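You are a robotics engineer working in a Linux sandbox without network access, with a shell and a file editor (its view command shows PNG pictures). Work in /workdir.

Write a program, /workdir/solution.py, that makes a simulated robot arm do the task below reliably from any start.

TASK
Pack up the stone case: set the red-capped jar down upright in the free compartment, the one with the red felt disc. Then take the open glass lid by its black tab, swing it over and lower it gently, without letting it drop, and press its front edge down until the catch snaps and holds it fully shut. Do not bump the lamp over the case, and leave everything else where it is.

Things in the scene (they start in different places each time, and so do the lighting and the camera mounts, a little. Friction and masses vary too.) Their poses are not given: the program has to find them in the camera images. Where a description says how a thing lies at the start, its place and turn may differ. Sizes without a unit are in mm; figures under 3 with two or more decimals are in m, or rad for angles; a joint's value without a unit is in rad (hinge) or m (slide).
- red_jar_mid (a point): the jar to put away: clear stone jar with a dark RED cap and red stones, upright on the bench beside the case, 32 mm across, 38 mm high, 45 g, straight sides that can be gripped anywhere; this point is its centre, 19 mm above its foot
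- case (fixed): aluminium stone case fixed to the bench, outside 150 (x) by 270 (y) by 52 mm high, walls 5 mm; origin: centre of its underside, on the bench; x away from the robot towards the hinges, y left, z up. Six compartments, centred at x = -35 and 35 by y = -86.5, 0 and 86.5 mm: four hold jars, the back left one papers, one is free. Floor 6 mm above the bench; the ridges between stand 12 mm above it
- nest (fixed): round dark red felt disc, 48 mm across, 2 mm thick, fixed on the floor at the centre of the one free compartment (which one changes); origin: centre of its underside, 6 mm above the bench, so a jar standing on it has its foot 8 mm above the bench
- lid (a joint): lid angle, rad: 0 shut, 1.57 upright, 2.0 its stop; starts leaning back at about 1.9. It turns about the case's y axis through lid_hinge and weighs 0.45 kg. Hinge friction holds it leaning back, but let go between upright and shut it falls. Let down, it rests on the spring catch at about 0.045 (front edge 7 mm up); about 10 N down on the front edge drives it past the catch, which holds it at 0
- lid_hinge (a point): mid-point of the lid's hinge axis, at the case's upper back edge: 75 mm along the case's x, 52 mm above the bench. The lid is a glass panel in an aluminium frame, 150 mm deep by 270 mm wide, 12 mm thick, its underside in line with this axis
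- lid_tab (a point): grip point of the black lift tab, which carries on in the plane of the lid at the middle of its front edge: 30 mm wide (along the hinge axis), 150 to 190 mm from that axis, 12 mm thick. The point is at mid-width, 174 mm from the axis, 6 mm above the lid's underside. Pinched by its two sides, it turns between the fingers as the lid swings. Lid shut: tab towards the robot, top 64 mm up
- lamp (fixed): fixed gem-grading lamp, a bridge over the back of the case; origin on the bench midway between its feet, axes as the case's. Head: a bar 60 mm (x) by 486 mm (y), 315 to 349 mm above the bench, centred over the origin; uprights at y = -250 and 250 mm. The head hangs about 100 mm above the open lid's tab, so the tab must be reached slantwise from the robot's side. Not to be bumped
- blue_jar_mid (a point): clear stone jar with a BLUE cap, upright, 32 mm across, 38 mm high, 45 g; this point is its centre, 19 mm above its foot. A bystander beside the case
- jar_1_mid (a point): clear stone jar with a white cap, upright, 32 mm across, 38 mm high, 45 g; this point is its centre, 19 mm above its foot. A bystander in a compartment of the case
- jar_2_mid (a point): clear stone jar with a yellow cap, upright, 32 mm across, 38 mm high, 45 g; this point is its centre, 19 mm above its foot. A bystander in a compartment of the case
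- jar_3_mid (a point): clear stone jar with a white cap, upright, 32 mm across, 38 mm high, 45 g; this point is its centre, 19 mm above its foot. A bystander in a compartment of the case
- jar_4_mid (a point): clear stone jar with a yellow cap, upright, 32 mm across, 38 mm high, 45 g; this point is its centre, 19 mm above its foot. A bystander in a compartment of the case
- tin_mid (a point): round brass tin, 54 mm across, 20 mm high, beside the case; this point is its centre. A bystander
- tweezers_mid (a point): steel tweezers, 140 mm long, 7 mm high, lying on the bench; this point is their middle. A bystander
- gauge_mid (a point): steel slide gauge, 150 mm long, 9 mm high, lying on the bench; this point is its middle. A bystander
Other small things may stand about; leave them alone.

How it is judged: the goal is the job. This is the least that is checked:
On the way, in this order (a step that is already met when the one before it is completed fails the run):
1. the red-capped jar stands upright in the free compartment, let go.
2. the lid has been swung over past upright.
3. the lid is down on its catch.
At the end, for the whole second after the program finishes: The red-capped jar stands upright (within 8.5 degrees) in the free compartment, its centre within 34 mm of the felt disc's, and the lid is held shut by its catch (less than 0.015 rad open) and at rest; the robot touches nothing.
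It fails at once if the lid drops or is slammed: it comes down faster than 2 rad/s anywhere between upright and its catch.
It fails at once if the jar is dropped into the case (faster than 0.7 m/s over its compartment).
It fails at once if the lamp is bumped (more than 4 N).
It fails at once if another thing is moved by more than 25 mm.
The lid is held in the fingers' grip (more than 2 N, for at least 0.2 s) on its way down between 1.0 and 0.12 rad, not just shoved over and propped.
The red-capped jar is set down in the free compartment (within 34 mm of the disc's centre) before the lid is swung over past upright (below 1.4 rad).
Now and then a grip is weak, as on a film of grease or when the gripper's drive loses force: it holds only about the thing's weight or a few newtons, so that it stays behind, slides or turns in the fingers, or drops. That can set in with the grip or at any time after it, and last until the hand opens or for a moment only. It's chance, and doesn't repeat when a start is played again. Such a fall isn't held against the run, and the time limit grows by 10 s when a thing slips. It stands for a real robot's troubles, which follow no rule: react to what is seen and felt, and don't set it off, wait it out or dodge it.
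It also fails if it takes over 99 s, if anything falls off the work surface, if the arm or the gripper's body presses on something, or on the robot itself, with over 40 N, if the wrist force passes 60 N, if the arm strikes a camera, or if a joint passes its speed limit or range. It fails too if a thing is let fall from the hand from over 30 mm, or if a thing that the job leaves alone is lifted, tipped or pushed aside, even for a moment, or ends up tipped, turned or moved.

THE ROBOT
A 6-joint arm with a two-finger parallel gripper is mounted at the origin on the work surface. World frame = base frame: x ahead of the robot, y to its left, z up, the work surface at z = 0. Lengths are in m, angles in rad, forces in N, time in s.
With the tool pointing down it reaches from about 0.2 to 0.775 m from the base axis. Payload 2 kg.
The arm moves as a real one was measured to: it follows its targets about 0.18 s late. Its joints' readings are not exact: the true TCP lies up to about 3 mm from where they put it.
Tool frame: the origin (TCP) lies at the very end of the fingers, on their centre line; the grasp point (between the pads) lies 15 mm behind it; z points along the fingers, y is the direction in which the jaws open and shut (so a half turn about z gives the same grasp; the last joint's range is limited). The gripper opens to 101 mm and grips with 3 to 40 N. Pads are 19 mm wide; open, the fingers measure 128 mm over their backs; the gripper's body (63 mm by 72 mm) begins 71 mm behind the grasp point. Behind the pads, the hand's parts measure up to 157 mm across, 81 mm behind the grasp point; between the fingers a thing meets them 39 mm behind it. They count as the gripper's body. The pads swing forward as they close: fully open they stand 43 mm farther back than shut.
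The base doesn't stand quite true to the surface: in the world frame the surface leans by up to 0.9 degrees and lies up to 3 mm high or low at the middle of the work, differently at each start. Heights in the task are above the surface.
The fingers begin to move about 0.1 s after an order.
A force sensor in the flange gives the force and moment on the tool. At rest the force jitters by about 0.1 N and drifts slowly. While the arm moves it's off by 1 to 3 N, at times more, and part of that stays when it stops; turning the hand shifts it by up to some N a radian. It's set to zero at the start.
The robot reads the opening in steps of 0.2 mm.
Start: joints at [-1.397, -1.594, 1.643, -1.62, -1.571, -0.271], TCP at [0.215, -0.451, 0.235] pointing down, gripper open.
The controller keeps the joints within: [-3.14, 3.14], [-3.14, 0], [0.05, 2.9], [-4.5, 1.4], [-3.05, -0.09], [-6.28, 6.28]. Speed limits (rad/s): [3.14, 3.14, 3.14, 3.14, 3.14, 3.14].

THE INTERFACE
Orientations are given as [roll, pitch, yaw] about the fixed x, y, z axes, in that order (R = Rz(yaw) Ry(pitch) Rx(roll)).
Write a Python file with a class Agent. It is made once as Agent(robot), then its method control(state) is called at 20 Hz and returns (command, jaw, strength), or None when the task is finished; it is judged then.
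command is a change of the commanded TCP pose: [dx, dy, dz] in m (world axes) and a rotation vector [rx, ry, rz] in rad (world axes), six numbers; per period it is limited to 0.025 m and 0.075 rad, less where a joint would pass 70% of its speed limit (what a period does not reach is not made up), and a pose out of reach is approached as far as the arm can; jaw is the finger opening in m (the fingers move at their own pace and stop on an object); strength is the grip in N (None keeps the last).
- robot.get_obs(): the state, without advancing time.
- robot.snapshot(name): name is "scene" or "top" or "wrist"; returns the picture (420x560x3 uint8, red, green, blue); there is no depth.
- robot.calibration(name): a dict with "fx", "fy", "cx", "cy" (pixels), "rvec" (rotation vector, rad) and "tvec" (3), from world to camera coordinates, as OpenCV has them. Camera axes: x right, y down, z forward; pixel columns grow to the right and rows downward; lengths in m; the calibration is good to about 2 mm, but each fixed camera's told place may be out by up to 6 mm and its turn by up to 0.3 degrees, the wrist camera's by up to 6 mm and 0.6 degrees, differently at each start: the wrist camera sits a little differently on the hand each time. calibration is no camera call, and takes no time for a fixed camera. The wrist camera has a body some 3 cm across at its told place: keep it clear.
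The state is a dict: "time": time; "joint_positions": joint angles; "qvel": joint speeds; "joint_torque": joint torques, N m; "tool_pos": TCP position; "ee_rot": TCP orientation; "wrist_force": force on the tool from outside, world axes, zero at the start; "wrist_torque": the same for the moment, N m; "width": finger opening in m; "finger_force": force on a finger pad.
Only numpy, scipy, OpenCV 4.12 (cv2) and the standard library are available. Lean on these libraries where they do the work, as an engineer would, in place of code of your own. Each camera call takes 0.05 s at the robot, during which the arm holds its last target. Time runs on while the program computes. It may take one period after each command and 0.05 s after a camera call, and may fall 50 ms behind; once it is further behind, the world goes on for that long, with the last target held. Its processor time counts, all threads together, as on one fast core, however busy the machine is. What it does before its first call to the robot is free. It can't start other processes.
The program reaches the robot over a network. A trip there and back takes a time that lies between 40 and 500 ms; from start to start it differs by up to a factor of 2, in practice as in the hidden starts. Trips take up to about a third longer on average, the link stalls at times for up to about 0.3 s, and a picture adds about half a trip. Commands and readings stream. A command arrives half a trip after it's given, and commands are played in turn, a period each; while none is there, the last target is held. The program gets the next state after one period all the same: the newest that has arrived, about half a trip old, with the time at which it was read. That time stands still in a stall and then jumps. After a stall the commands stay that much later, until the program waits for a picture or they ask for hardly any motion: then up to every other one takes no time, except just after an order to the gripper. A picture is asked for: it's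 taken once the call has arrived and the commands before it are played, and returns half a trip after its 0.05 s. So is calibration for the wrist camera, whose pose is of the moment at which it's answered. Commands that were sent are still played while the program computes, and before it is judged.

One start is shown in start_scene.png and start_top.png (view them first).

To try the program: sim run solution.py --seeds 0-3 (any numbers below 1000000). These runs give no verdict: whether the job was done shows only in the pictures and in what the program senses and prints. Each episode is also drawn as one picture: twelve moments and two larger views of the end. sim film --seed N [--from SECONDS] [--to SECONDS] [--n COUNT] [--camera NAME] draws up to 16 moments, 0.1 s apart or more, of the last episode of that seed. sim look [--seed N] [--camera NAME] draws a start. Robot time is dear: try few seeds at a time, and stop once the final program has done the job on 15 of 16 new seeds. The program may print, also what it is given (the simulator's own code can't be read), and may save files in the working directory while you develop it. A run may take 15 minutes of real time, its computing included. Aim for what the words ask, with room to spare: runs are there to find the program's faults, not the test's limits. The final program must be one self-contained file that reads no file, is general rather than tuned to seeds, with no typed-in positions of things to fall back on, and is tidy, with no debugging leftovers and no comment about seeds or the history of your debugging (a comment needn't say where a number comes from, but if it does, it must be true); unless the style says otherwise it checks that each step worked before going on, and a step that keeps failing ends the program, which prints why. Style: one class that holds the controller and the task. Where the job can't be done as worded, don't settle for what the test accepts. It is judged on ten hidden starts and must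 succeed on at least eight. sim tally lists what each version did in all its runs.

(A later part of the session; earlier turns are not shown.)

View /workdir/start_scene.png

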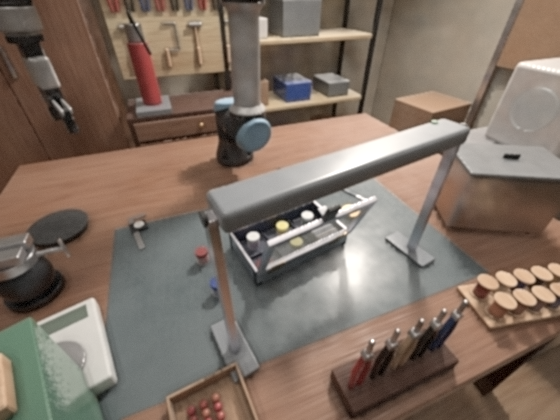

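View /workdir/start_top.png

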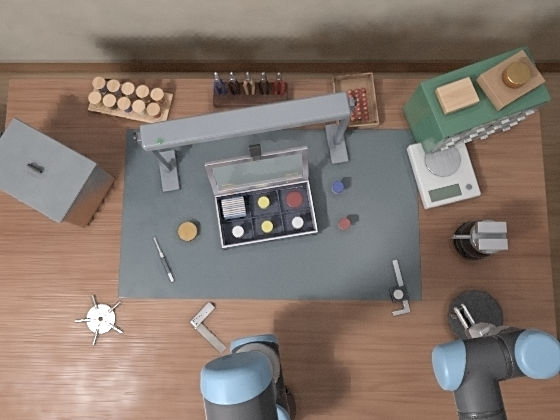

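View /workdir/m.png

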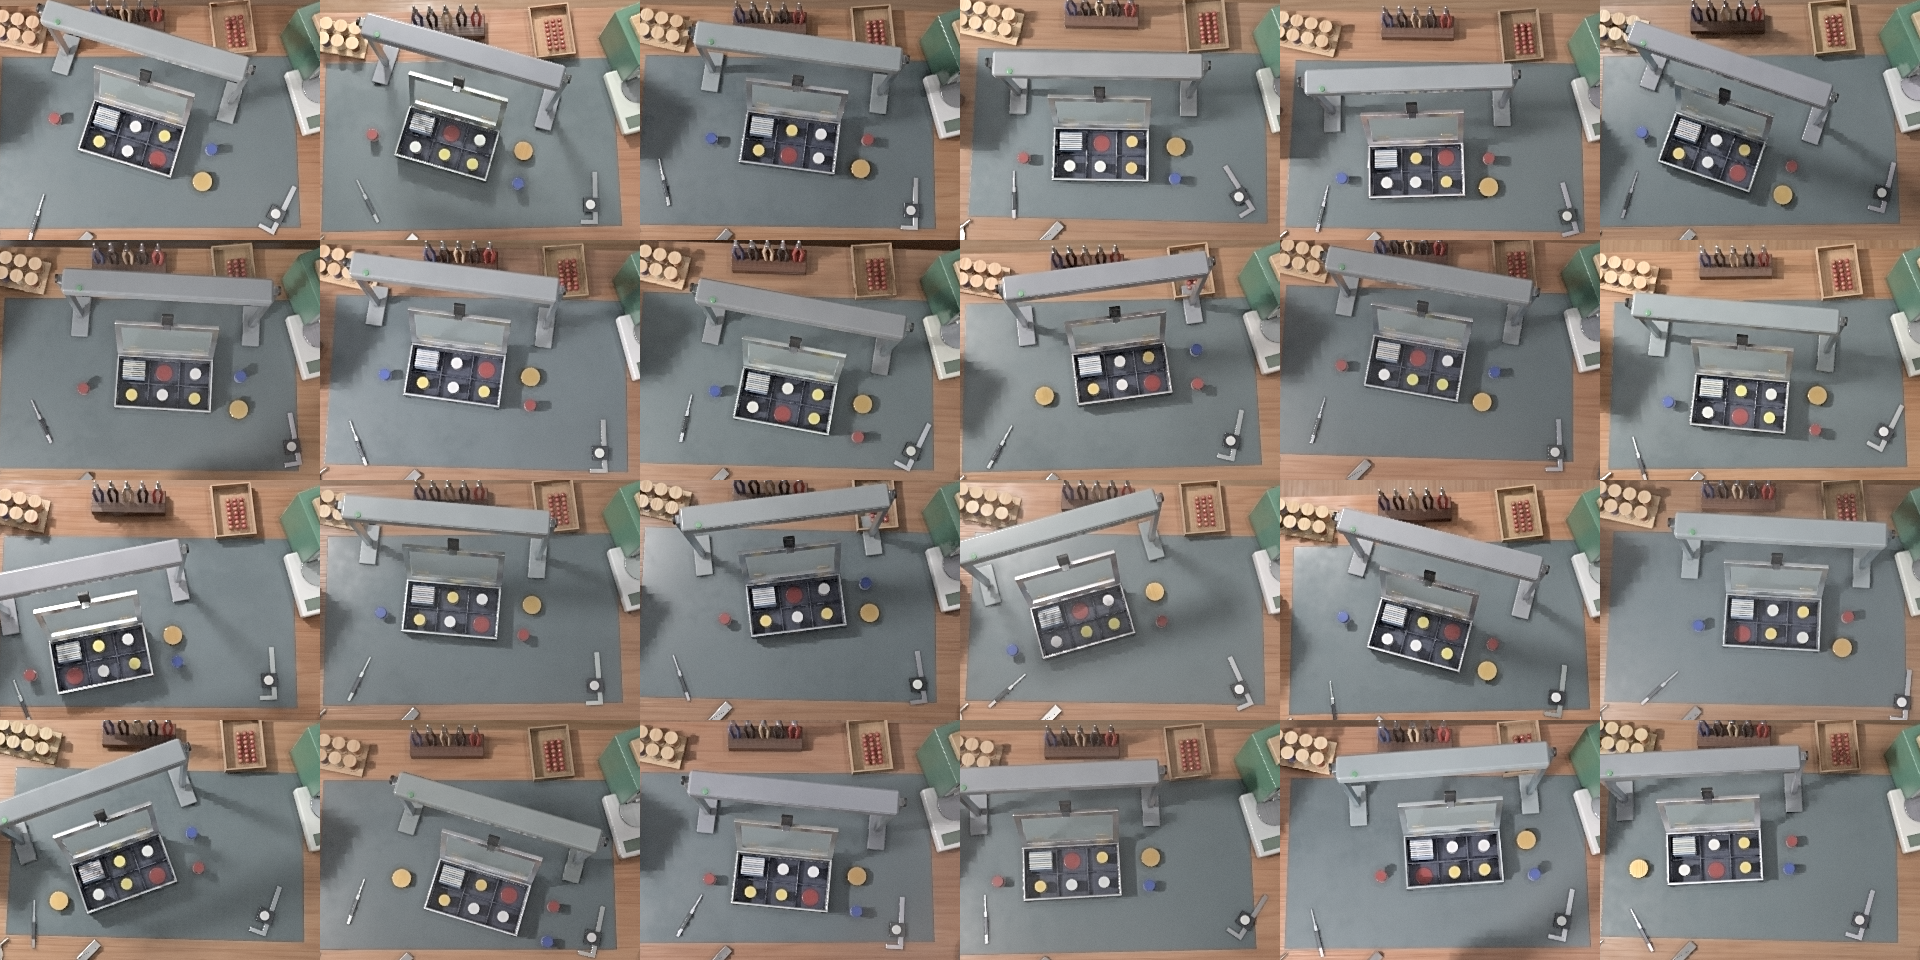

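```bash
cd /workdir; cat > kin.py <<'E'
import numpy as np
from scipy.spatial.transform import Rotation as Rot
from scipy.optimize import least_squares
np.set_printoptions(precision=3,suppress=True)
d=[.1625,0,0,.1333,.0997,.0996];a=[0,-.425,-.3922,0,0,0];al=[np.pi/2,0,0,np.pi/2,-np.pi/2,0]
def fk(q):
    T=np.diag([-1.,-1,1,1]);o=[]
    for i in range(6):
        c,s,ca,sa=np.cos(q[i]),np.sin(q[i]),np.cos(al[i]),np.sin(al[i])
        T=T@np.array([[c,-s*ca,s*sa,a[i]*c],[s,c*ca,-c*sa,a[i]*s],[0,sa,ca,d[i]],[0,0,0,1]]);o.append(T)
    return o
q0=np.array([-1.3973,-1.5939,1.6434,-1.6203,-1.5708,-0.2713])
F=fk(q0)[-1]; T=np.eye(4);T[:3,:3]=Rot.from_euler('xyz',[np.pi,0,-1.126]).as_matrix();T[:3,3]=[.2151,-.4513,.235]
X=np.linalg.inv(F)@T
def ik(p,R,q):
    def f(q):
        T=fk(q)[-1]@X; return np.r_[T[:3,3]-p,Rot.from_matrix(T[:3,:3]@R.T).as_rotvec()]
    return least_squares(f,q).x
if __name__=='__main__':
  print(X)
  for cx in(.46,.56):
   for (x,z,ph) in[(.137,.215,60),(.08,.25,60),(.075,.226,55),(-.02,.2,35),(-.1,.06,10),(-.1,.06,25),(-.08,.22,15),(.035,.028,0)]:
    R=Rot.from_euler('y',-ph,degrees=True).as_matrix()@np.diag([-1,1,-1])
    q=ik(np.array([cx+x,0,z]),R,np.array([-.3,-1.6,1.7,-1.6,-1.57,2.9])); o=fk(q)
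    print(cx,x,z,ph,q,'w1',o[2][:3,3],'w2',o[4][:3,3])
E
python3 kin.py
cat > top.py <<'E'
import numpy as np,cv2,time
from scipy.spatial.transform import Rotation as Rot
K=np.array([[514.4,0,269.4],[0,514.4,207.4],[0,0,1]]);R=Rot.from_rotvec([2.1245,-2.168,0.1515]).as_matrix();t=np.array([-0.0067,0.5429,1.4301])
CELLS=np.array([(x,y) for x in(-.035,.035) for y in(-.0865,0,.0865)])
def rect(im,z,x0,y0,nx,ny,s):
    H=K@np.c_[R[:,1]*s,R[:,0]*s,R@[x0,y0,z]+t]
    return cv2.warpPerspective(im,H,(ny,nx),flags=cv2.INTER_LINEAR|cv2.WARP_INVERSE_MAP)
out=[]
for i in range(24):
    im=cv2.imread(f'tops/{i}.png')[:,:,::-1].copy(); t0=time.time()
    s=.003;x0,y0=.2,-.45
    pl=rect(im,.046,x0,y0,220,300,s); g=np.log(cv2.GaussianBlur(pl[:,:,1].astype('f'),(0,0),1)+10)
    best=(-1,)
    gx,gy=np.mgrid[-45:46,-55:56]*s
    for yaw in np.radians(np.arange(-40,41,2)):
        x=np.cos(yaw)*gx+np.sin(yaw)*gy;y=-np.sin(yaw)*gx+np.cos(yaw)*gy
        T=np.full(x.shape,.6,'f');T[(abs(x)<.075)&(abs(y)<.135)]=.9;T[(abs(x)<.07)&(abs(y)<.13)]=0
        for c in CELLS: T[np.hypot(x-c[0],y-c[1])<.016]=.9
        T[(abs(x-.035)<.025)&(abs(y-.0865)<.028)]=.8
        r=cv2.matchTemplate(g,T,cv2.TM_CCOEFF_NORMED);_,m,_,l=cv2.minMaxLoc(r)
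        if m>best[0]:best=(m,x0+(l[1]+45)*s,y0+(l[0]+55)*s,yaw)
    f=pl.astype('f'); red=(f[:,:,0]-f[:,:,1]-2*abs(f[:,:,1]-f[:,:,2]))/(f[:,:,0]+20)
    print(i,np.round(best,3),round(time.time()-t0,2))
    o=np.dstack([np.clip(red*500,0,255).astype('u1')]*3)
    out.append(o[::-1,::-1])
cv2.imwrite('m.png',np.vstack([np.hstack(out[i:i+6]) for i in range(0,24,6)]))
E
python3 top.py
```

View /workdir/m.png

```text
[[-0.     1.    -0.    -0.001]
 [-1.    -0.     0.    -0.   ]
 [ 0.     0.     1.     0.233]
 [ 0.     0.     0.     1.   ]]
0.46 0.137 0.215 60 [-0.444 -1.669  2.493 -3.396 -1.189  2.908] w1 [ 0.203 -0.097  0.298] w2 [0.309 0.001 0.382]
0.46 0.08 0.25 60 [-0.556 -1.977  2.569 -3.136 -1.096  2.841] w1 [ 0.134 -0.083  0.334] w2 [0.252 0.001 0.417]
0.46 0.075 0.226 55 [-0.531 -1.97   2.548 -3.038 -1.143  2.817] w1 [ 0.141 -0.083  0.34 ] w2 [0.262 0.001 0.417]
0.46 -0.02 0.2 35 [-0.562 -2.229  2.426 -2.303 -1.26   2.665] w1 [ 0.106 -0.066  0.422] w2 [0.249 0.001 0.473]
0.46 -0.1 0.06 10 [-0.454 -2.001  2.468 -2.194 -1.494  2.693] w1 [ 0.155 -0.076  0.372] w2 [0.302 0.001 0.388]
0.46 -0.1 0.06 25 [-0.65  -2.287  2.696 -2.335 -1.312  2.538] w1 [ 0.064 -0.049  0.327] w2 [0.219 0.001 0.362]
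0.46 -0.08 0.22 15 [-0.468 -2.134  2.143 -1.814 -1.454  2.687] w1 [ 0.147 -0.075  0.519] w2 [0.294 0.001 0.542]
0.46 0.035 0.028 0 [-0.271 -1.442  2.047 -2.176 -1.571  2.87 ] w1 [ 0.363 -0.101  0.361] w2 [0.495 0.001 0.361]
0.56 0.137 0.215 60 [-0.331 -1.415  2.232 -3.41  -1.286  2.972] w1 [ 0.316 -0.109  0.297] w2 [0.409 0.001 0.382]
0.56 0.08 0.25 60 [-0.387 -1.631  2.338 -3.291 -1.238  2.941] w1 [ 0.253 -0.103  0.332] w2 [0.352 0.001 0.417]
0.56 0.075 0.226 55 [-0.375 -1.632  2.32  -3.185 -1.266  2.92 ] w1 [ 0.258 -0.101  0.338] w2 [0.362 0.001 0.417]
0.56 -0.02 0.2 35 [-0.39  -1.865  2.259 -2.54  -1.351  2.817] w1 [ 0.221 -0.091  0.419] w2 [0.349 0.001 0.473]
0.56 -0.1 0.06 10 [-0.336 -1.684  2.258 -2.31  -1.513  2.81 ] w1 [ 0.266 -0.093  0.372] w2 [0.402 0.001 0.388]
0.56 -0.1 0.06 25 [-0.428 -1.813  2.511 -2.67  -1.394  2.749] w1 [ 0.181 -0.082  0.323] w2 [0.319 0.001 0.362]
0.56 -0.08 0.22 15 [-0.344 -1.843  1.983 -1.957 -1.484  2.809] w1 [ 0.258 -0.092  0.517] w2 [0.394 0.001 0.542]
0.56 0.035 0.028 0 [-0.225 -1.225  1.765 -2.11  -1.571  2.917] w1 [ 0.468 -0.107  0.361] w2 [0.595 0.001 0.361]
0 [ 0.774  0.542  0.063 -0.314] 0.22
1 [ 0.684  0.53   0.075 -0.314] 0.2
2 [ 0.743  0.53   0.012 -0.14 ] 0.19
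3 [ 0.737  0.497  0.039 -0.035] 0.19
4 [0.717 0.452 0.051 0.   ] 0.2
5 [ 0.688  0.506  0.12  -0.349] 0.21
6 [ 0.763  0.527 -0.027 -0.07 ] 0.22
7 [ 0.748  0.551  0.054 -0.175] 0.2
8 [ 0.771  0.479  0.024 -0.209] 0.2
9 [ 0.703  0.557 -0.021  0.105] 0.19
10 [ 0.734  0.572  0.054 -0.209] 0.2
11 [ 0.718  0.473  0.042 -0.105] 0.2
12 [0.683 0.431 0.15  0.175] 0.21
13 [ 0.707  0.569  0.063 -0.105] 0.19
14 [ 0.708  0.581 -0.006  0.105] 0.19
15 [0.666 0.536 0.09  0.244] 0.2
16 [ 0.694  0.497  0.039 -0.279] 0.2
17 [ 0.748  0.527 -0.051 -0.07 ] 0.19
18 [0.681 0.503 0.087 0.349] 0.21
19 [ 0.734  0.431 -0.009 -0.314] 0.19
20 [ 0.744  0.476  0.036 -0.105] 0.19
21 [0.707 0.506 0.12  0.035] 0.19
22 [ 0.738  0.539 -0.054  0.035] 0.2
23 [0.723 0.548 0.111 0.035] 0.2
```

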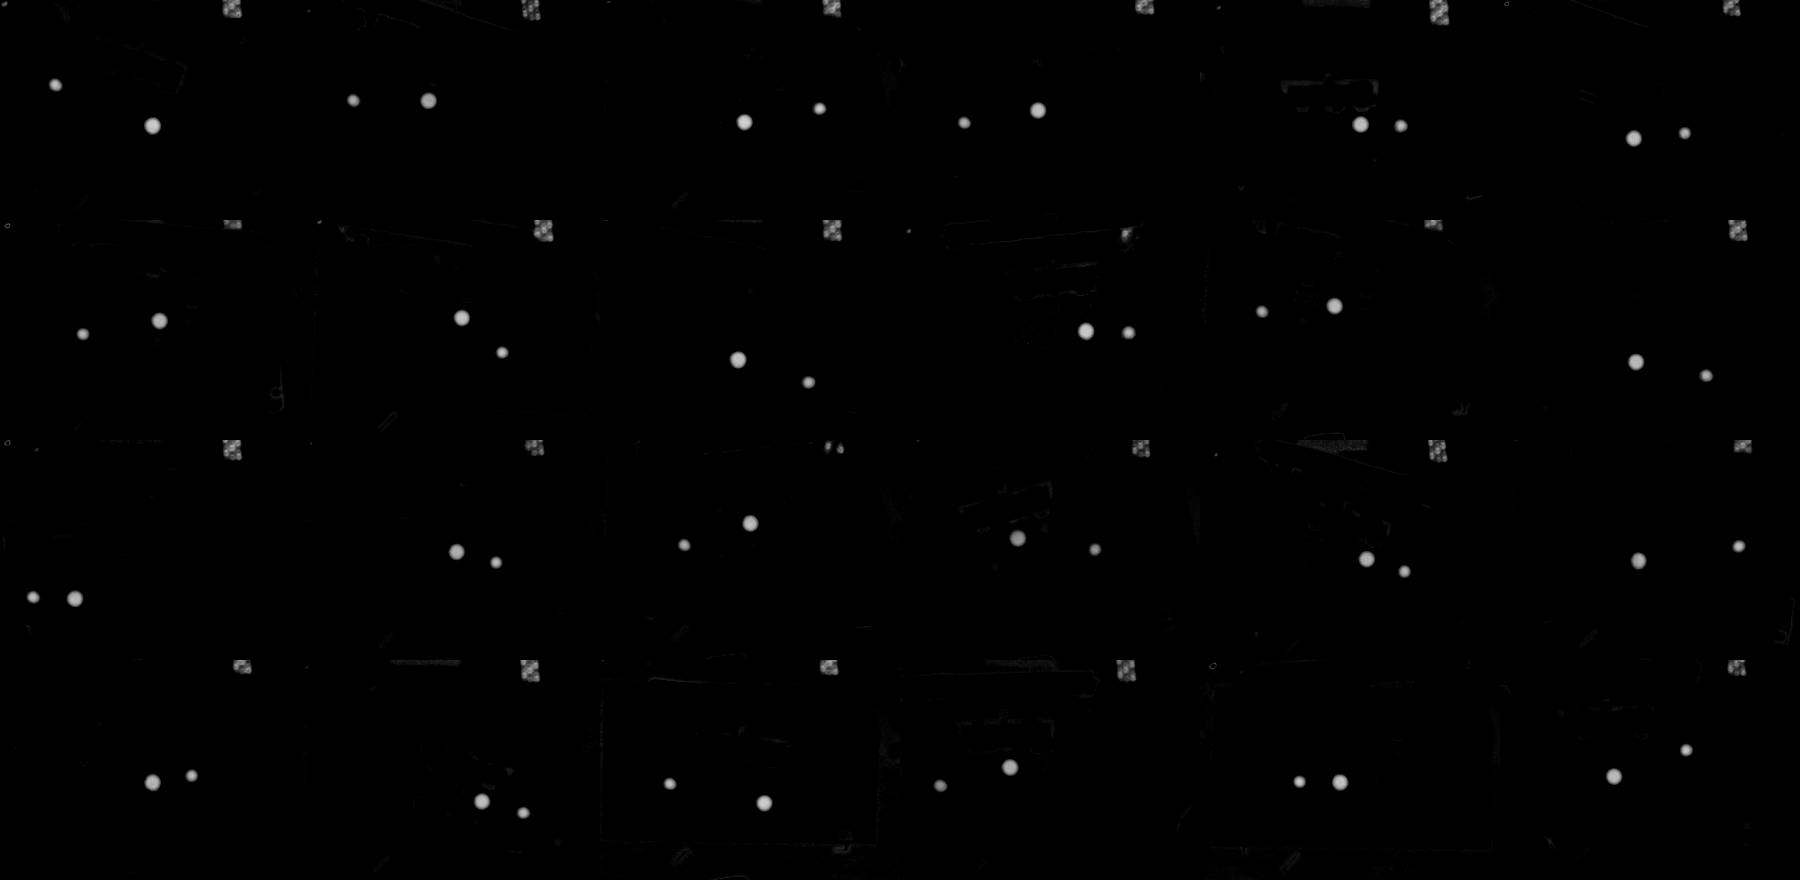

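```bash
cd /workdir; cat > probe1.py <<'E'
import numpy as np, cv2, pickle, time
from scipy.spatial.transform import Rotation as Rot
np.set_printoptions(precision=4,suppress=True)
CELLS=np.array([(x,y) for x in(-.035,.035) for y in(-.0865,0,.0865)])
def hand(yaw,pitch): return Rot.from_euler('ZY',[yaw,-np.radians(pitch)])*Rot.from_euler('y',np.pi)
class Agent:
    def __init__(s,robot):
        s.r=robot; s.g=s.run(); s.jaw=.06; s.D=[]
    def control(s,st):
        s.st=st
        c=next(s.g,None)
        return None if c is None else (c,s.jaw,10)
    def move(s,p,R,v=.25,w=.9):
        dp=p-s.p; dr=(R*s.R.inv()).as_rotvec()
        n=int(20*max(.5,np.linalg.norm(dp)/v,np.linalg.norm(dr)/w)*1.2)
        for d in np.diff(.5-.5*np.cos(np.linspace(0,np.pi,n+1))): yield np.r_[dp*d,dr*d]
        s.p,s.R=p,R
        t=s.st['time']
        for i in range(60):
            if np.linalg.norm(s.st['tool_pos']-p)<.0005 and abs(s.st['qvel']).max()<.012: break
            yield np.zeros(6)
        print('moved',t,s.st['time'],s.st['tool_pos']-p,s.st['wrist_force'],s.st['joint_positions'])
    def snap(s,n):
        im=s.r.snapshot(n);c=s.r.calibration(n);s.D.append((n,im,c,dict(s.r.get_obs())));return im,c
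    def run(s):
        s.p=s.st['tool_pos'].copy();s.R=Rot.from_euler('xyz',s.st['ee_rot'])
        im,c=s.snap('top'); s.snap('scene'); s.snap('wrist')
        K=np.array([[c['fx'],0,c['cx']],[0,c['fy'],c['cy']],[0,0,1]]);R=Rot.from_rotvec(c['rvec']).as_matrix();t=c['tvec']
        S=.003;x0,y0=.2,-.45
        pl=cv2.warpPerspective(im,K@np.c_[R[:,1]*S,R[:,0]*S,R@[x0,y0,.046]+t],(300,220),flags=cv2.INTER_LINEAR|cv2.WARP_INVERSE_MAP)
        g=np.log(cv2.GaussianBlur(pl[:,:,1].astype('f'),(0,0),1)+10);best=(-1,)
        gx,gy=np.mgrid[-45:46,-55:56]*S
        for yaw in np.radians(np.arange(-40,41,2)):
            x=np.cos(yaw)*gx+np.sin(yaw)*gy;y=-np.sin(yaw)*gx+np.cos(yaw)*gy
            T=np.full(x.shape,.6,'f');T[(abs(x)<.075)&(abs(y)<.135)]=.9;T[(abs(x)<.07)&(abs(y)<.13)]=0
            for c in CELLS: T[np.hypot(x-c[0],y-c[1])<.016]=.9
            T[(abs(x-.035)<.025)&(abs(y-.0865)<.028)]=.8
            r=cv2.matchTemplate(g,T,cv2.TM_CCOEFF_NORMED);_,m,_,l=cv2.minMaxLoc(r)
            if m>best[0]:best=(m,x0+(l[1]+45)*S,y0+(l[0]+55)*S,yaw)
        print(best); o=np.array([best[1],best[2],0]);yaw=best[3];C=Rot.from_euler('z',yaw)
        f=pl.astype('f'); red=(f[:,:,0]-f[:,:,1]-2*abs(f[:,:,1]-f[:,:,2]))/(f[:,:,0]+20)
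        n,l,stt,cen=cv2.connectedComponentsWithStats((red>.15).astype('u1'))
        for a,c in zip(stt[1:,4],cen[1:]):
            q=C.inv().apply(np.array([x0+c[1]*S,y0+c[0]*S,0])-o)
            if a>40 and abs(q[1])>.14 and q[0]<.15: jar=q
        print('jar',jar); s.D.append(('info',best,jar))
        for w in(.08,.05,.0):
            s.jaw=w
            for i in range(20): yield np.zeros(6)
            s.snap('wrist')
        s.jaw=.1
        W=lambda *q:o+C.apply(q)
        for q,dy,ph in[((-.06,-.07,.2),.4,0),((-.06,.07,.2),-.4,0),((-.03,0,.18),0,25),((.075,0,.25),0,58)]:
            yield from s.move(W(*q),hand(yaw+dy,ph)); s.snap('wrist')
        s.jaw=.06
        yield from s.move(W(.10,0,.238),hand(yaw,58)); s.snap('wrist'); s.snap('scene'); s.snap('top')
        yield from s.move(W(-.03,0,.2),hand(yaw,10))
        yield from s.move(W(jar[0],jar[1],.1),hand(yaw,0)); s.snap('wrist')
        yield from s.move(W(jar[0],jar[1],.06),hand(yaw,0)); s.snap('wrist')
        pickle.dump(s.D,open('d/p1_%d.pkl'%(time.time()*1000%1e9),'wb'))
E
sim run probe1.py --seeds 1-2; python3 -c "
import cv2,numpy as np,pickle,glob
for k,f in enumerate(sorted(glob.glob('d/p1*'))):
  D=pickle.load(open(f,'rb'))
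  im=[d[1][:,:,::-1] for d in D[7:]]
  cv2.imwrite(f'm{k}.png',np.vstack([np.hstack(im[i:i+3]) for i in (0,3,6)]))"
```

View /workdir/m0.png

View /workdir/m1.png

```text
seed 1: ran (20.02 s)
  peaks (forces smoothed over 0.04 s; joint_speed as a share of its limit): {'wrist_N': 0.94, 'joint_speed': 0.62}
  printed:
    (0.6838815212249756, 0.53, 0.07500000000000001, np.float64(-0.3141592653589793))
    jar [-0.0401  0.2109  0.    ]
    moved 6.7667 7.2667 [-0.     -0.0001 -0.    ] [-10.1942   2.967    0.0447] [-0.2414 -1.7052  1.8349 -1.7004 -1.5708  2.8139]
    moved 8.55 9.1 [-0.     -0.0001 -0.    ] [-9.5329  8.3906 -0.196 ] [ 0.0522 -1.5378  1.6767 -1.7097 -1.5708  3.9074]
    moved 10.0833 10.6333 [-0.      0.0001  0.    ] [-10.9454   7.6199  -3.1082] [-0.0167 -1.793   2.147  -2.3437 -1.6949  3.4131]
    moved 11.6167 12.2167 [-0.0001  0.     -0.0001] [-10.9108   6.5224  -7.7455] [ 0.0156 -1.6359  2.3069 -3.2285 -1.8489  3.3211]
    moved 13.0583 13.4583 [-0.0002  0.      0.0001] [-10.8071   7.0916  -6.9368] [-0.0069 -1.5613  2.2756 -3.2755 -1.8302  3.3082]
    moved 15.1 15.65 [ 0.0001 -0.      0.    ] [-10.5495   6.0623  -1.6155] [-0.0719 -1.6785  1.8685 -1.9308 -1.6126  3.3803]
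    moved 16.75 17.2 [-0.0001 -0.0004  0.0002] [-10.1874   6.9498   0.1042] [ 0.2613 -1.2293  1.5669 -1.9086 -1.571   3.717 ]
    moved 18.0583 18.45 [-0.     -0.      0.0003] [-10.8153   6.2848   0.5328] [ 0.2618 -1.1933  1.6257 -2.003  -1.5708  3.7176]
seed 2: ran (21.89 s, 0.05 s of it while the program computed)
  peaks (forces smoothed over 0.04 s; joint_speed as a share of its limit): {'wrist_N': 0.94, 'joint_speed': 0.6}
  printed:
    (0.7567703127861023, 0.536, -0.006000000000000005, np.float64(-0.10471975511965978))
    jar [ 0.0336 -0.2201  0.    ]
    moved 7.0417 7.5833 [-0.0001 -0.0001  0.    ] [-3.7304 -1.03   -0.0941] [-0.4336 -1.65    1.7861 -1.7068 -1.5708  2.4122]
    moved 9.0083 9.5583 [-0.     -0.0001  0.    ] [-4.9303 -0.5458  0.4474] [-0.1345 -1.614   1.7524 -1.7092 -1.5708  3.511 ]
    moved 10.6583 11.3 [-0.  0.  0.] [-4.2467 -0.0937 -0.2923] [-0.3421 -1.8575  2.1944 -2.333  -1.4714  2.926 ]
    moved 12.4 13.0 [-0.0001 -0.     -0.0001] [-4.3076 -0.8577 -2.2218] [-0.3708 -1.719   2.3793 -3.2265 -1.346   2.998 ]
    moved 13.975 14.4167 [-0.0002  0.      0.0001] [-3.8322 -0.1112 -1.9952] [-0.3509 -1.624   2.3377 -3.2829 -1.3626  3.0092]
    moved 16.3083 16.9417 [ 0.0001 -0.      0.    ] [-4.1337 -1.1547 -0.3421] [-0.2963 -1.702   1.8894 -1.9299 -1.5377  2.9529]
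    moved 18.1 18.6 [-0.0001  0.0004  0.0001] [-4.1763  0.0672 -0.5545] [-0.6239 -1.3082  1.6729 -1.9357 -1.5706  2.6225]
    moved 19.5667 20.1667 [-0.      0.      0.0002] [-4.5208 -0.7793 -0.4213] [-0.6243 -1.2694  1.7326 -2.0339 -1.5708  2.622 ]
seed 1 drawn, picture: /workdir/pics/film_3_1.png
seed 2 drawn, picture: /workdir/pics/film_3_2.png
2 run
```

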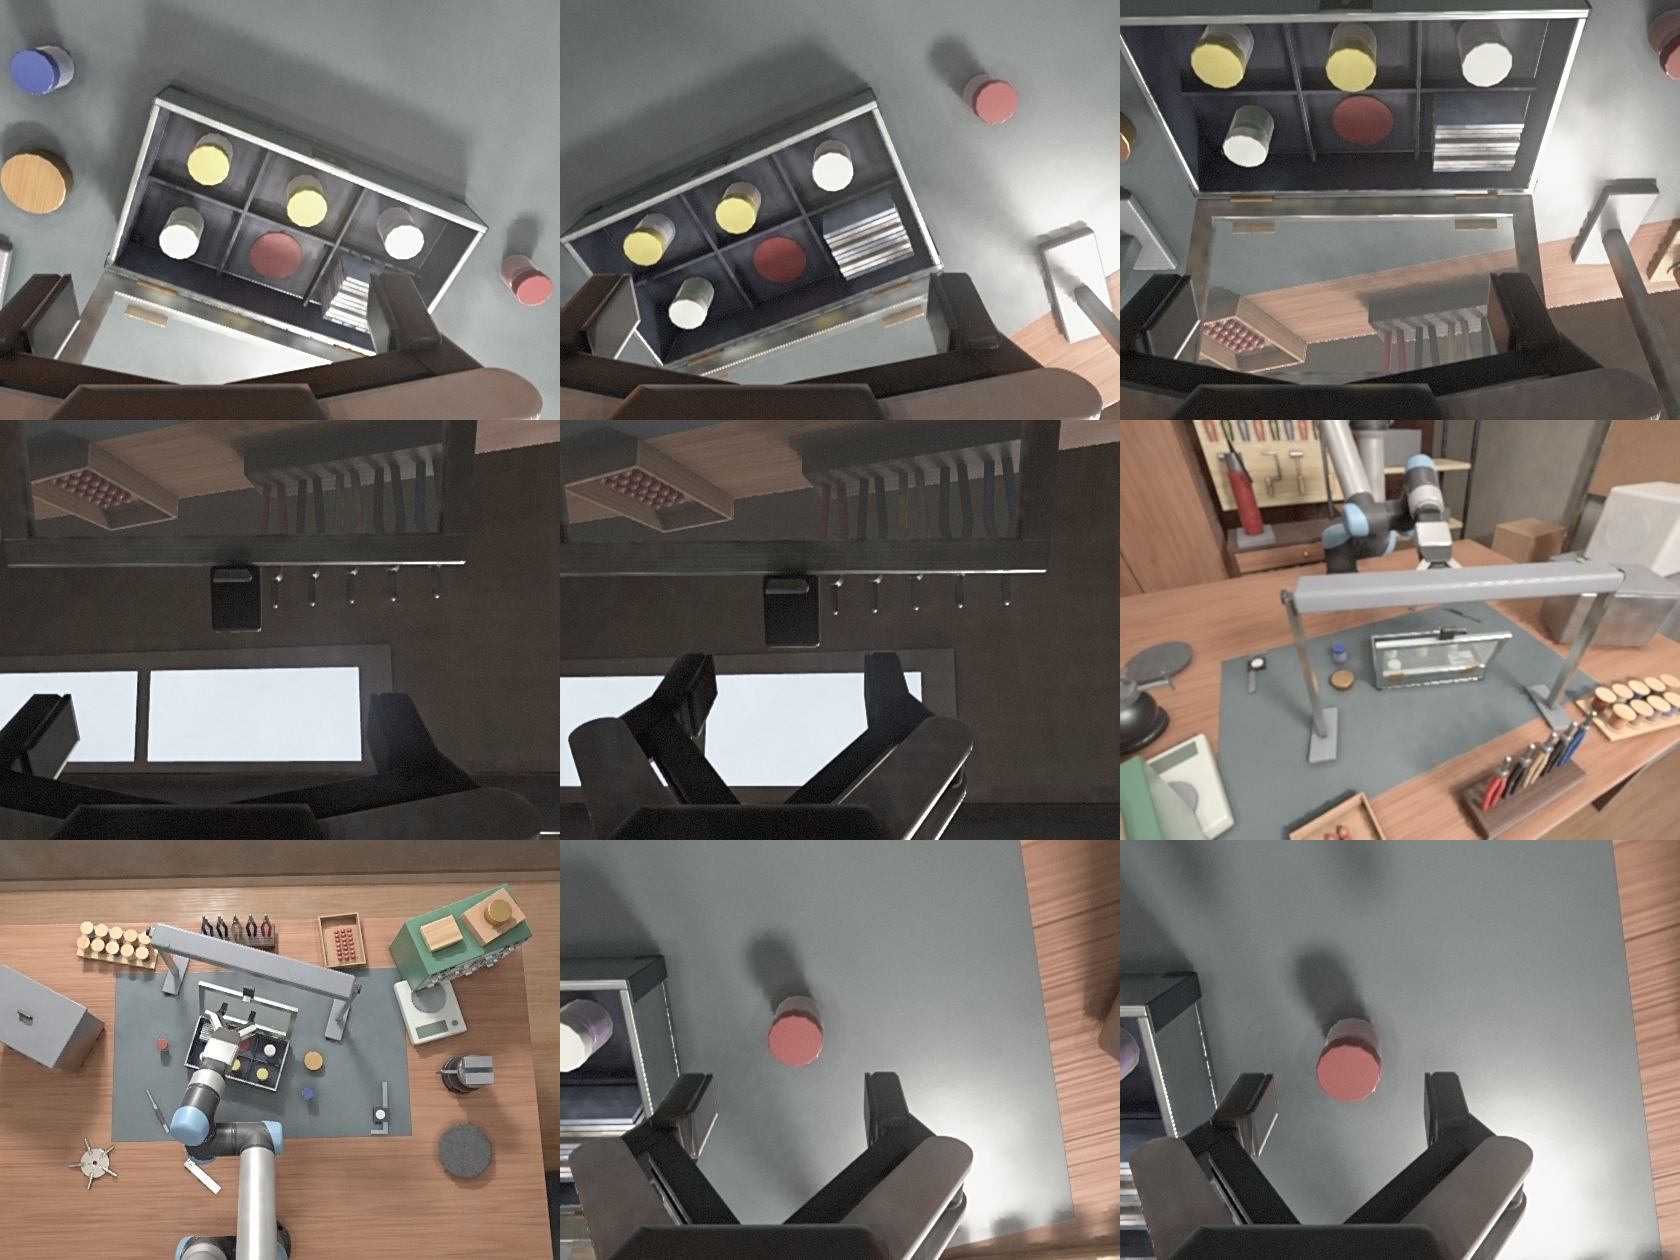

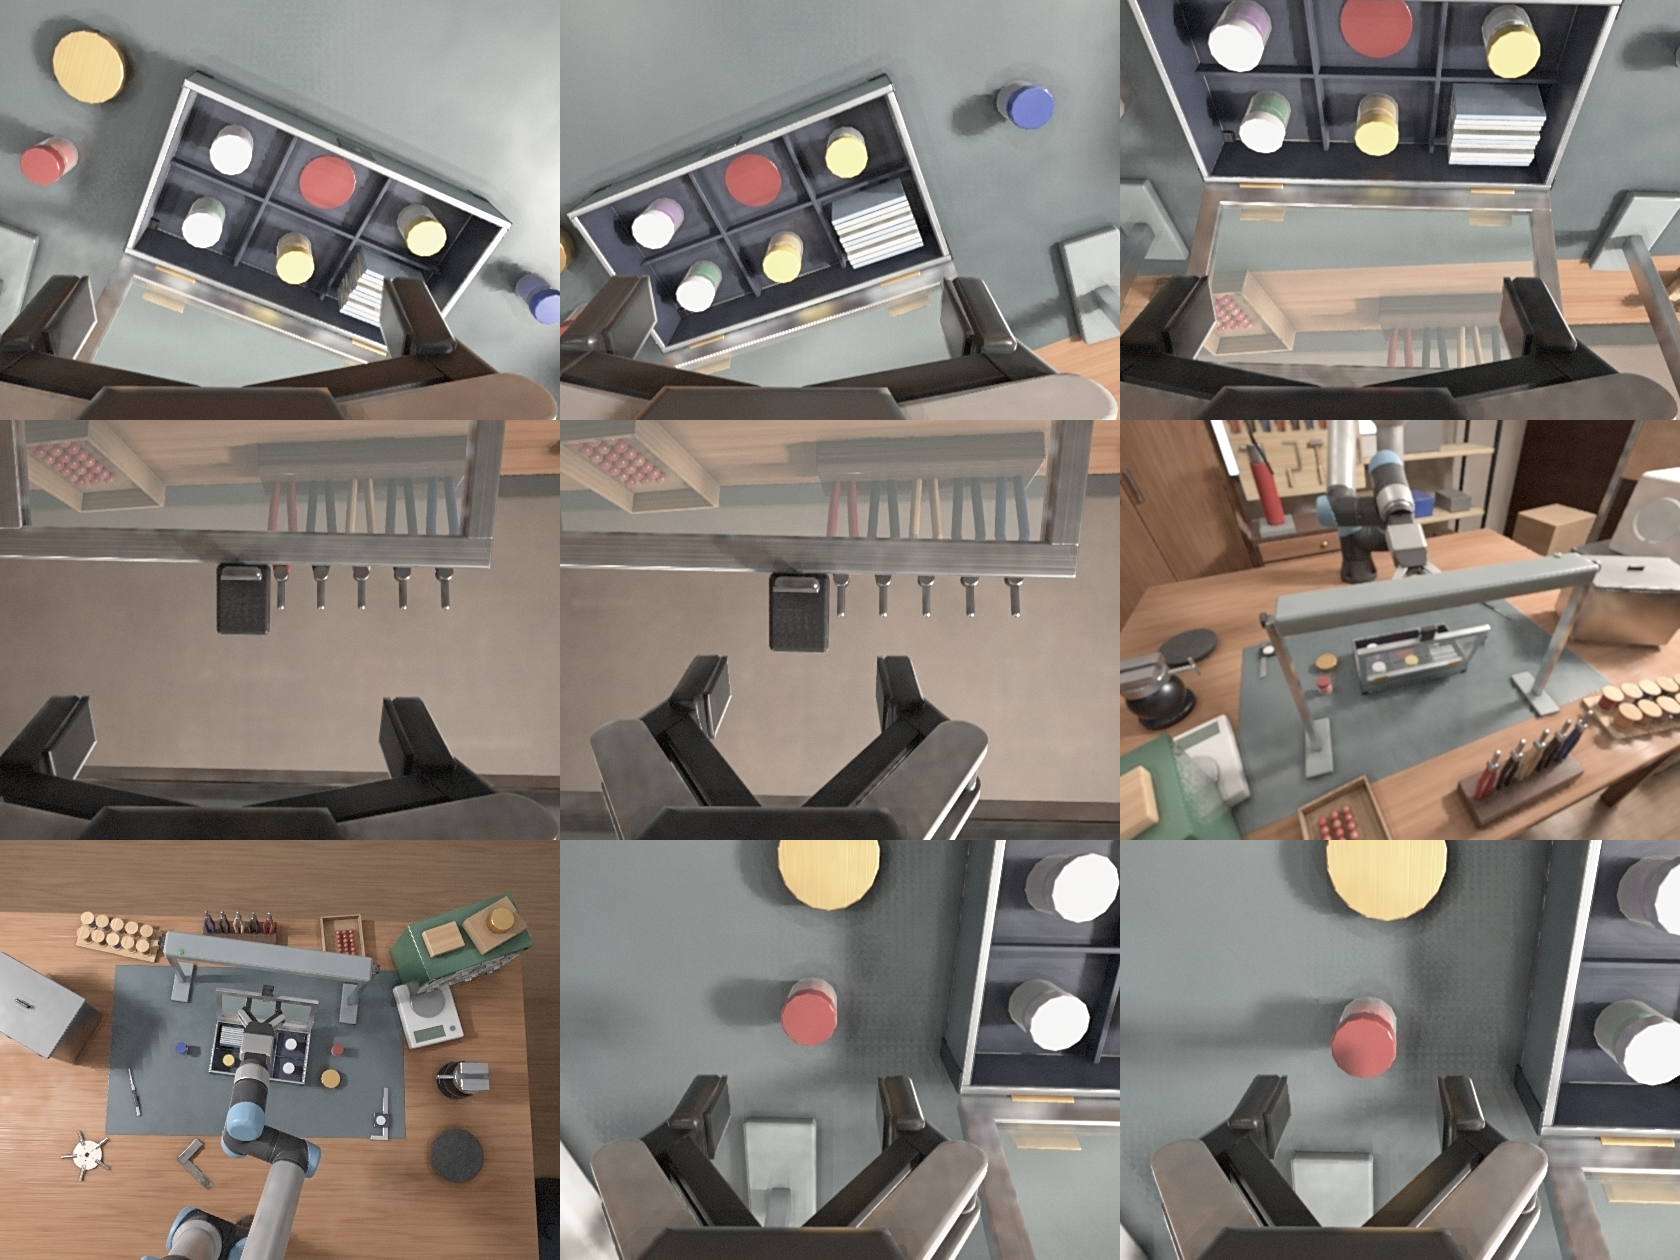

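```bash
cd /workdir; python3 -c "
import cv2,numpy as np,pickle,glob
rows=[]
for k,f in enumerate(sorted(glob.glob('d/p1*'))):
  D=pickle.load(open(f,'rb'))
  z=lambda im,x,y,w,h:cv2.resize(im[y:y+h,x:x+w,::-1],(600,450),interpolation=cv2.INTER_CUBIC)
  g=lambda im:(255*(im/255)**.55).astype('u1')
  rows.append(np.hstack([z(D[7][1],120,60,160,120),g(z(D[11][1],160,130,160,120)),g(z(D[6][1],170,200,120,90))]))
  rows.append(np.hstack([z(D[9][1],330,130,160,120),z(D[0][1],210,120,80,60),g(z(D[5][1],120,210,240,180))]))
cv2.imwrite('m.png',np.vstack(rows))
from scipy.spatial.transform import Rotation as Rot
np.set_printoptions(precision=5,suppress=True)
for f in sorted(glob.glob('d/p1*')):
 for d in pickle.load(open(f,'rb')):
  if d[0]=='wrist':
    c,st=d[2:];R=Rot.from_rotvec(c['rvec']);p=-R.inv().apply(c['tvec']);T=Rot.from_euler('xyz',st['ee_rot'])
    print(T.inv().apply(p-st['tool_pos']),(T.inv()*R.inv()).as_rotvec(),c['fx'],c['cx'],c['cy'],st['width'])
"
```

View /workdir/m.png

```text
[ 0.08785  0.01472 -0.17349] [-0.31238 -0.31456  1.54927] 452.2944443807186 274.41513862774286 201.08221486820747 0.10089000000000001
[ 0.08785  0.01472 -0.17349] [-0.31237 -0.31454  1.54927] 452.2944443807186 274.41513862774286 201.08221486820747 0.07999
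[ 0.08786  0.01472 -0.17348] [-0.31238 -0.31456  1.54925] 452.2944443807186 274.41513862774286 201.08221486820747 0.04997
[ 0.08785  0.01472 -0.17349] [-0.31238 -0.31455  1.54926] 452.2944443807186 274.41513862774286 201.08221486820747 -0.0
[ 0.08785  0.01472 -0.17349] [-0.31239 -0.3146   1.54926] 452.2944443807186 274.41513862774286 201.08221486820747 0.09994
[ 0.08784  0.01472 -0.17348] [-0.31239 -0.31457  1.54926] 452.2944443807186 274.41513862774286 201.08221486820747 0.09994
[ 0.08784  0.01472 -0.17349] [-0.31241 -0.31458  1.54928] 452.2944443807186 274.41513862774286 201.08221486820747 0.09994
[ 0.08785  0.01472 -0.17348] [-0.31239 -0.31458  1.54926] 452.2944443807186 274.41513862774286 201.08221486820747 0.09994
[ 0.08786  0.01472 -0.17348] [-0.31235 -0.31455  1.54926] 452.2944443807186 274.41513862774286 201.08221486820747 0.06004
[ 0.08785  0.01472 -0.17348] [-0.31238 -0.31457  1.54926] 452.2944443807186 274.41513862774286 201.08221486820747 0.06004
[ 0.08785  0.01472 -0.17348] [-0.31238 -0.31457  1.54927] 452.2944443807186 274.41513862774286 201.08221486820747 0.06004
[ 0.08786  0.01473 -0.17349] [-0.31237 -0.31454  1.54927] 452.2944443807186 274.41513862774286 201.08221486820747 0.10089000000000001
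[ 0.08785  0.01472 -0.17348] [-0.31237 -0.31457  1.54925] 452.2944443807186 274.41513862774286 201.08221486820747 0.07999
[ 0.08785  0.01472 -0.17348] [-0.31238 -0.31457  1.54927] 452.2944443807186 274.41513862774286 201.08221486820747 0.04997
[ 0.08785  0.01472 -0.17348] [-0.3124  -0.31456  1.54926] 452.2944443807186 274.41513862774286 201.08221486820747 -0.0
[ 0.08785  0.01472 -0.17348] [-0.3124  -0.31455  1.54926] 452.2944443807186 274.41513862774286 201.08221486820747 0.09994
[ 0.08785  0.01472 -0.17349] [-0.3124  -0.31456  1.54927] 452.2944443807186 274.41513862774286 201.08221486820747 0.09994
[ 0.08785  0.01472 -0.17348] [-0.31238 -0.31459  1.54926] 452.2944443807186 274.41513862774286 201.08221486820747 0.09994
[ 0.08785  0.01472 -0.17348] [-0.31238 -0.31458  1.54926] 452.2944443807186 274.41513862774286 201.08221486820747 0.09994
[ 0.08785  0.01472 -0.17348] [-0.31238 -0.31459  1.54927] 452.2944443807186 274.41513862774286 201.08221486820747 0.06004
[ 0.08785  0.01472 -0.17348] [-0.3124  -0.31456  1.54927] 452.2944443807186 274.41513862774286 201.08221486820747 0.06004
[ 0.08785  0.01472 -0.17348] [-0.3124  -0.31456  1.54926] 452.2944443807186 274.41513862774286 201.08221486820747 0.06004
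```

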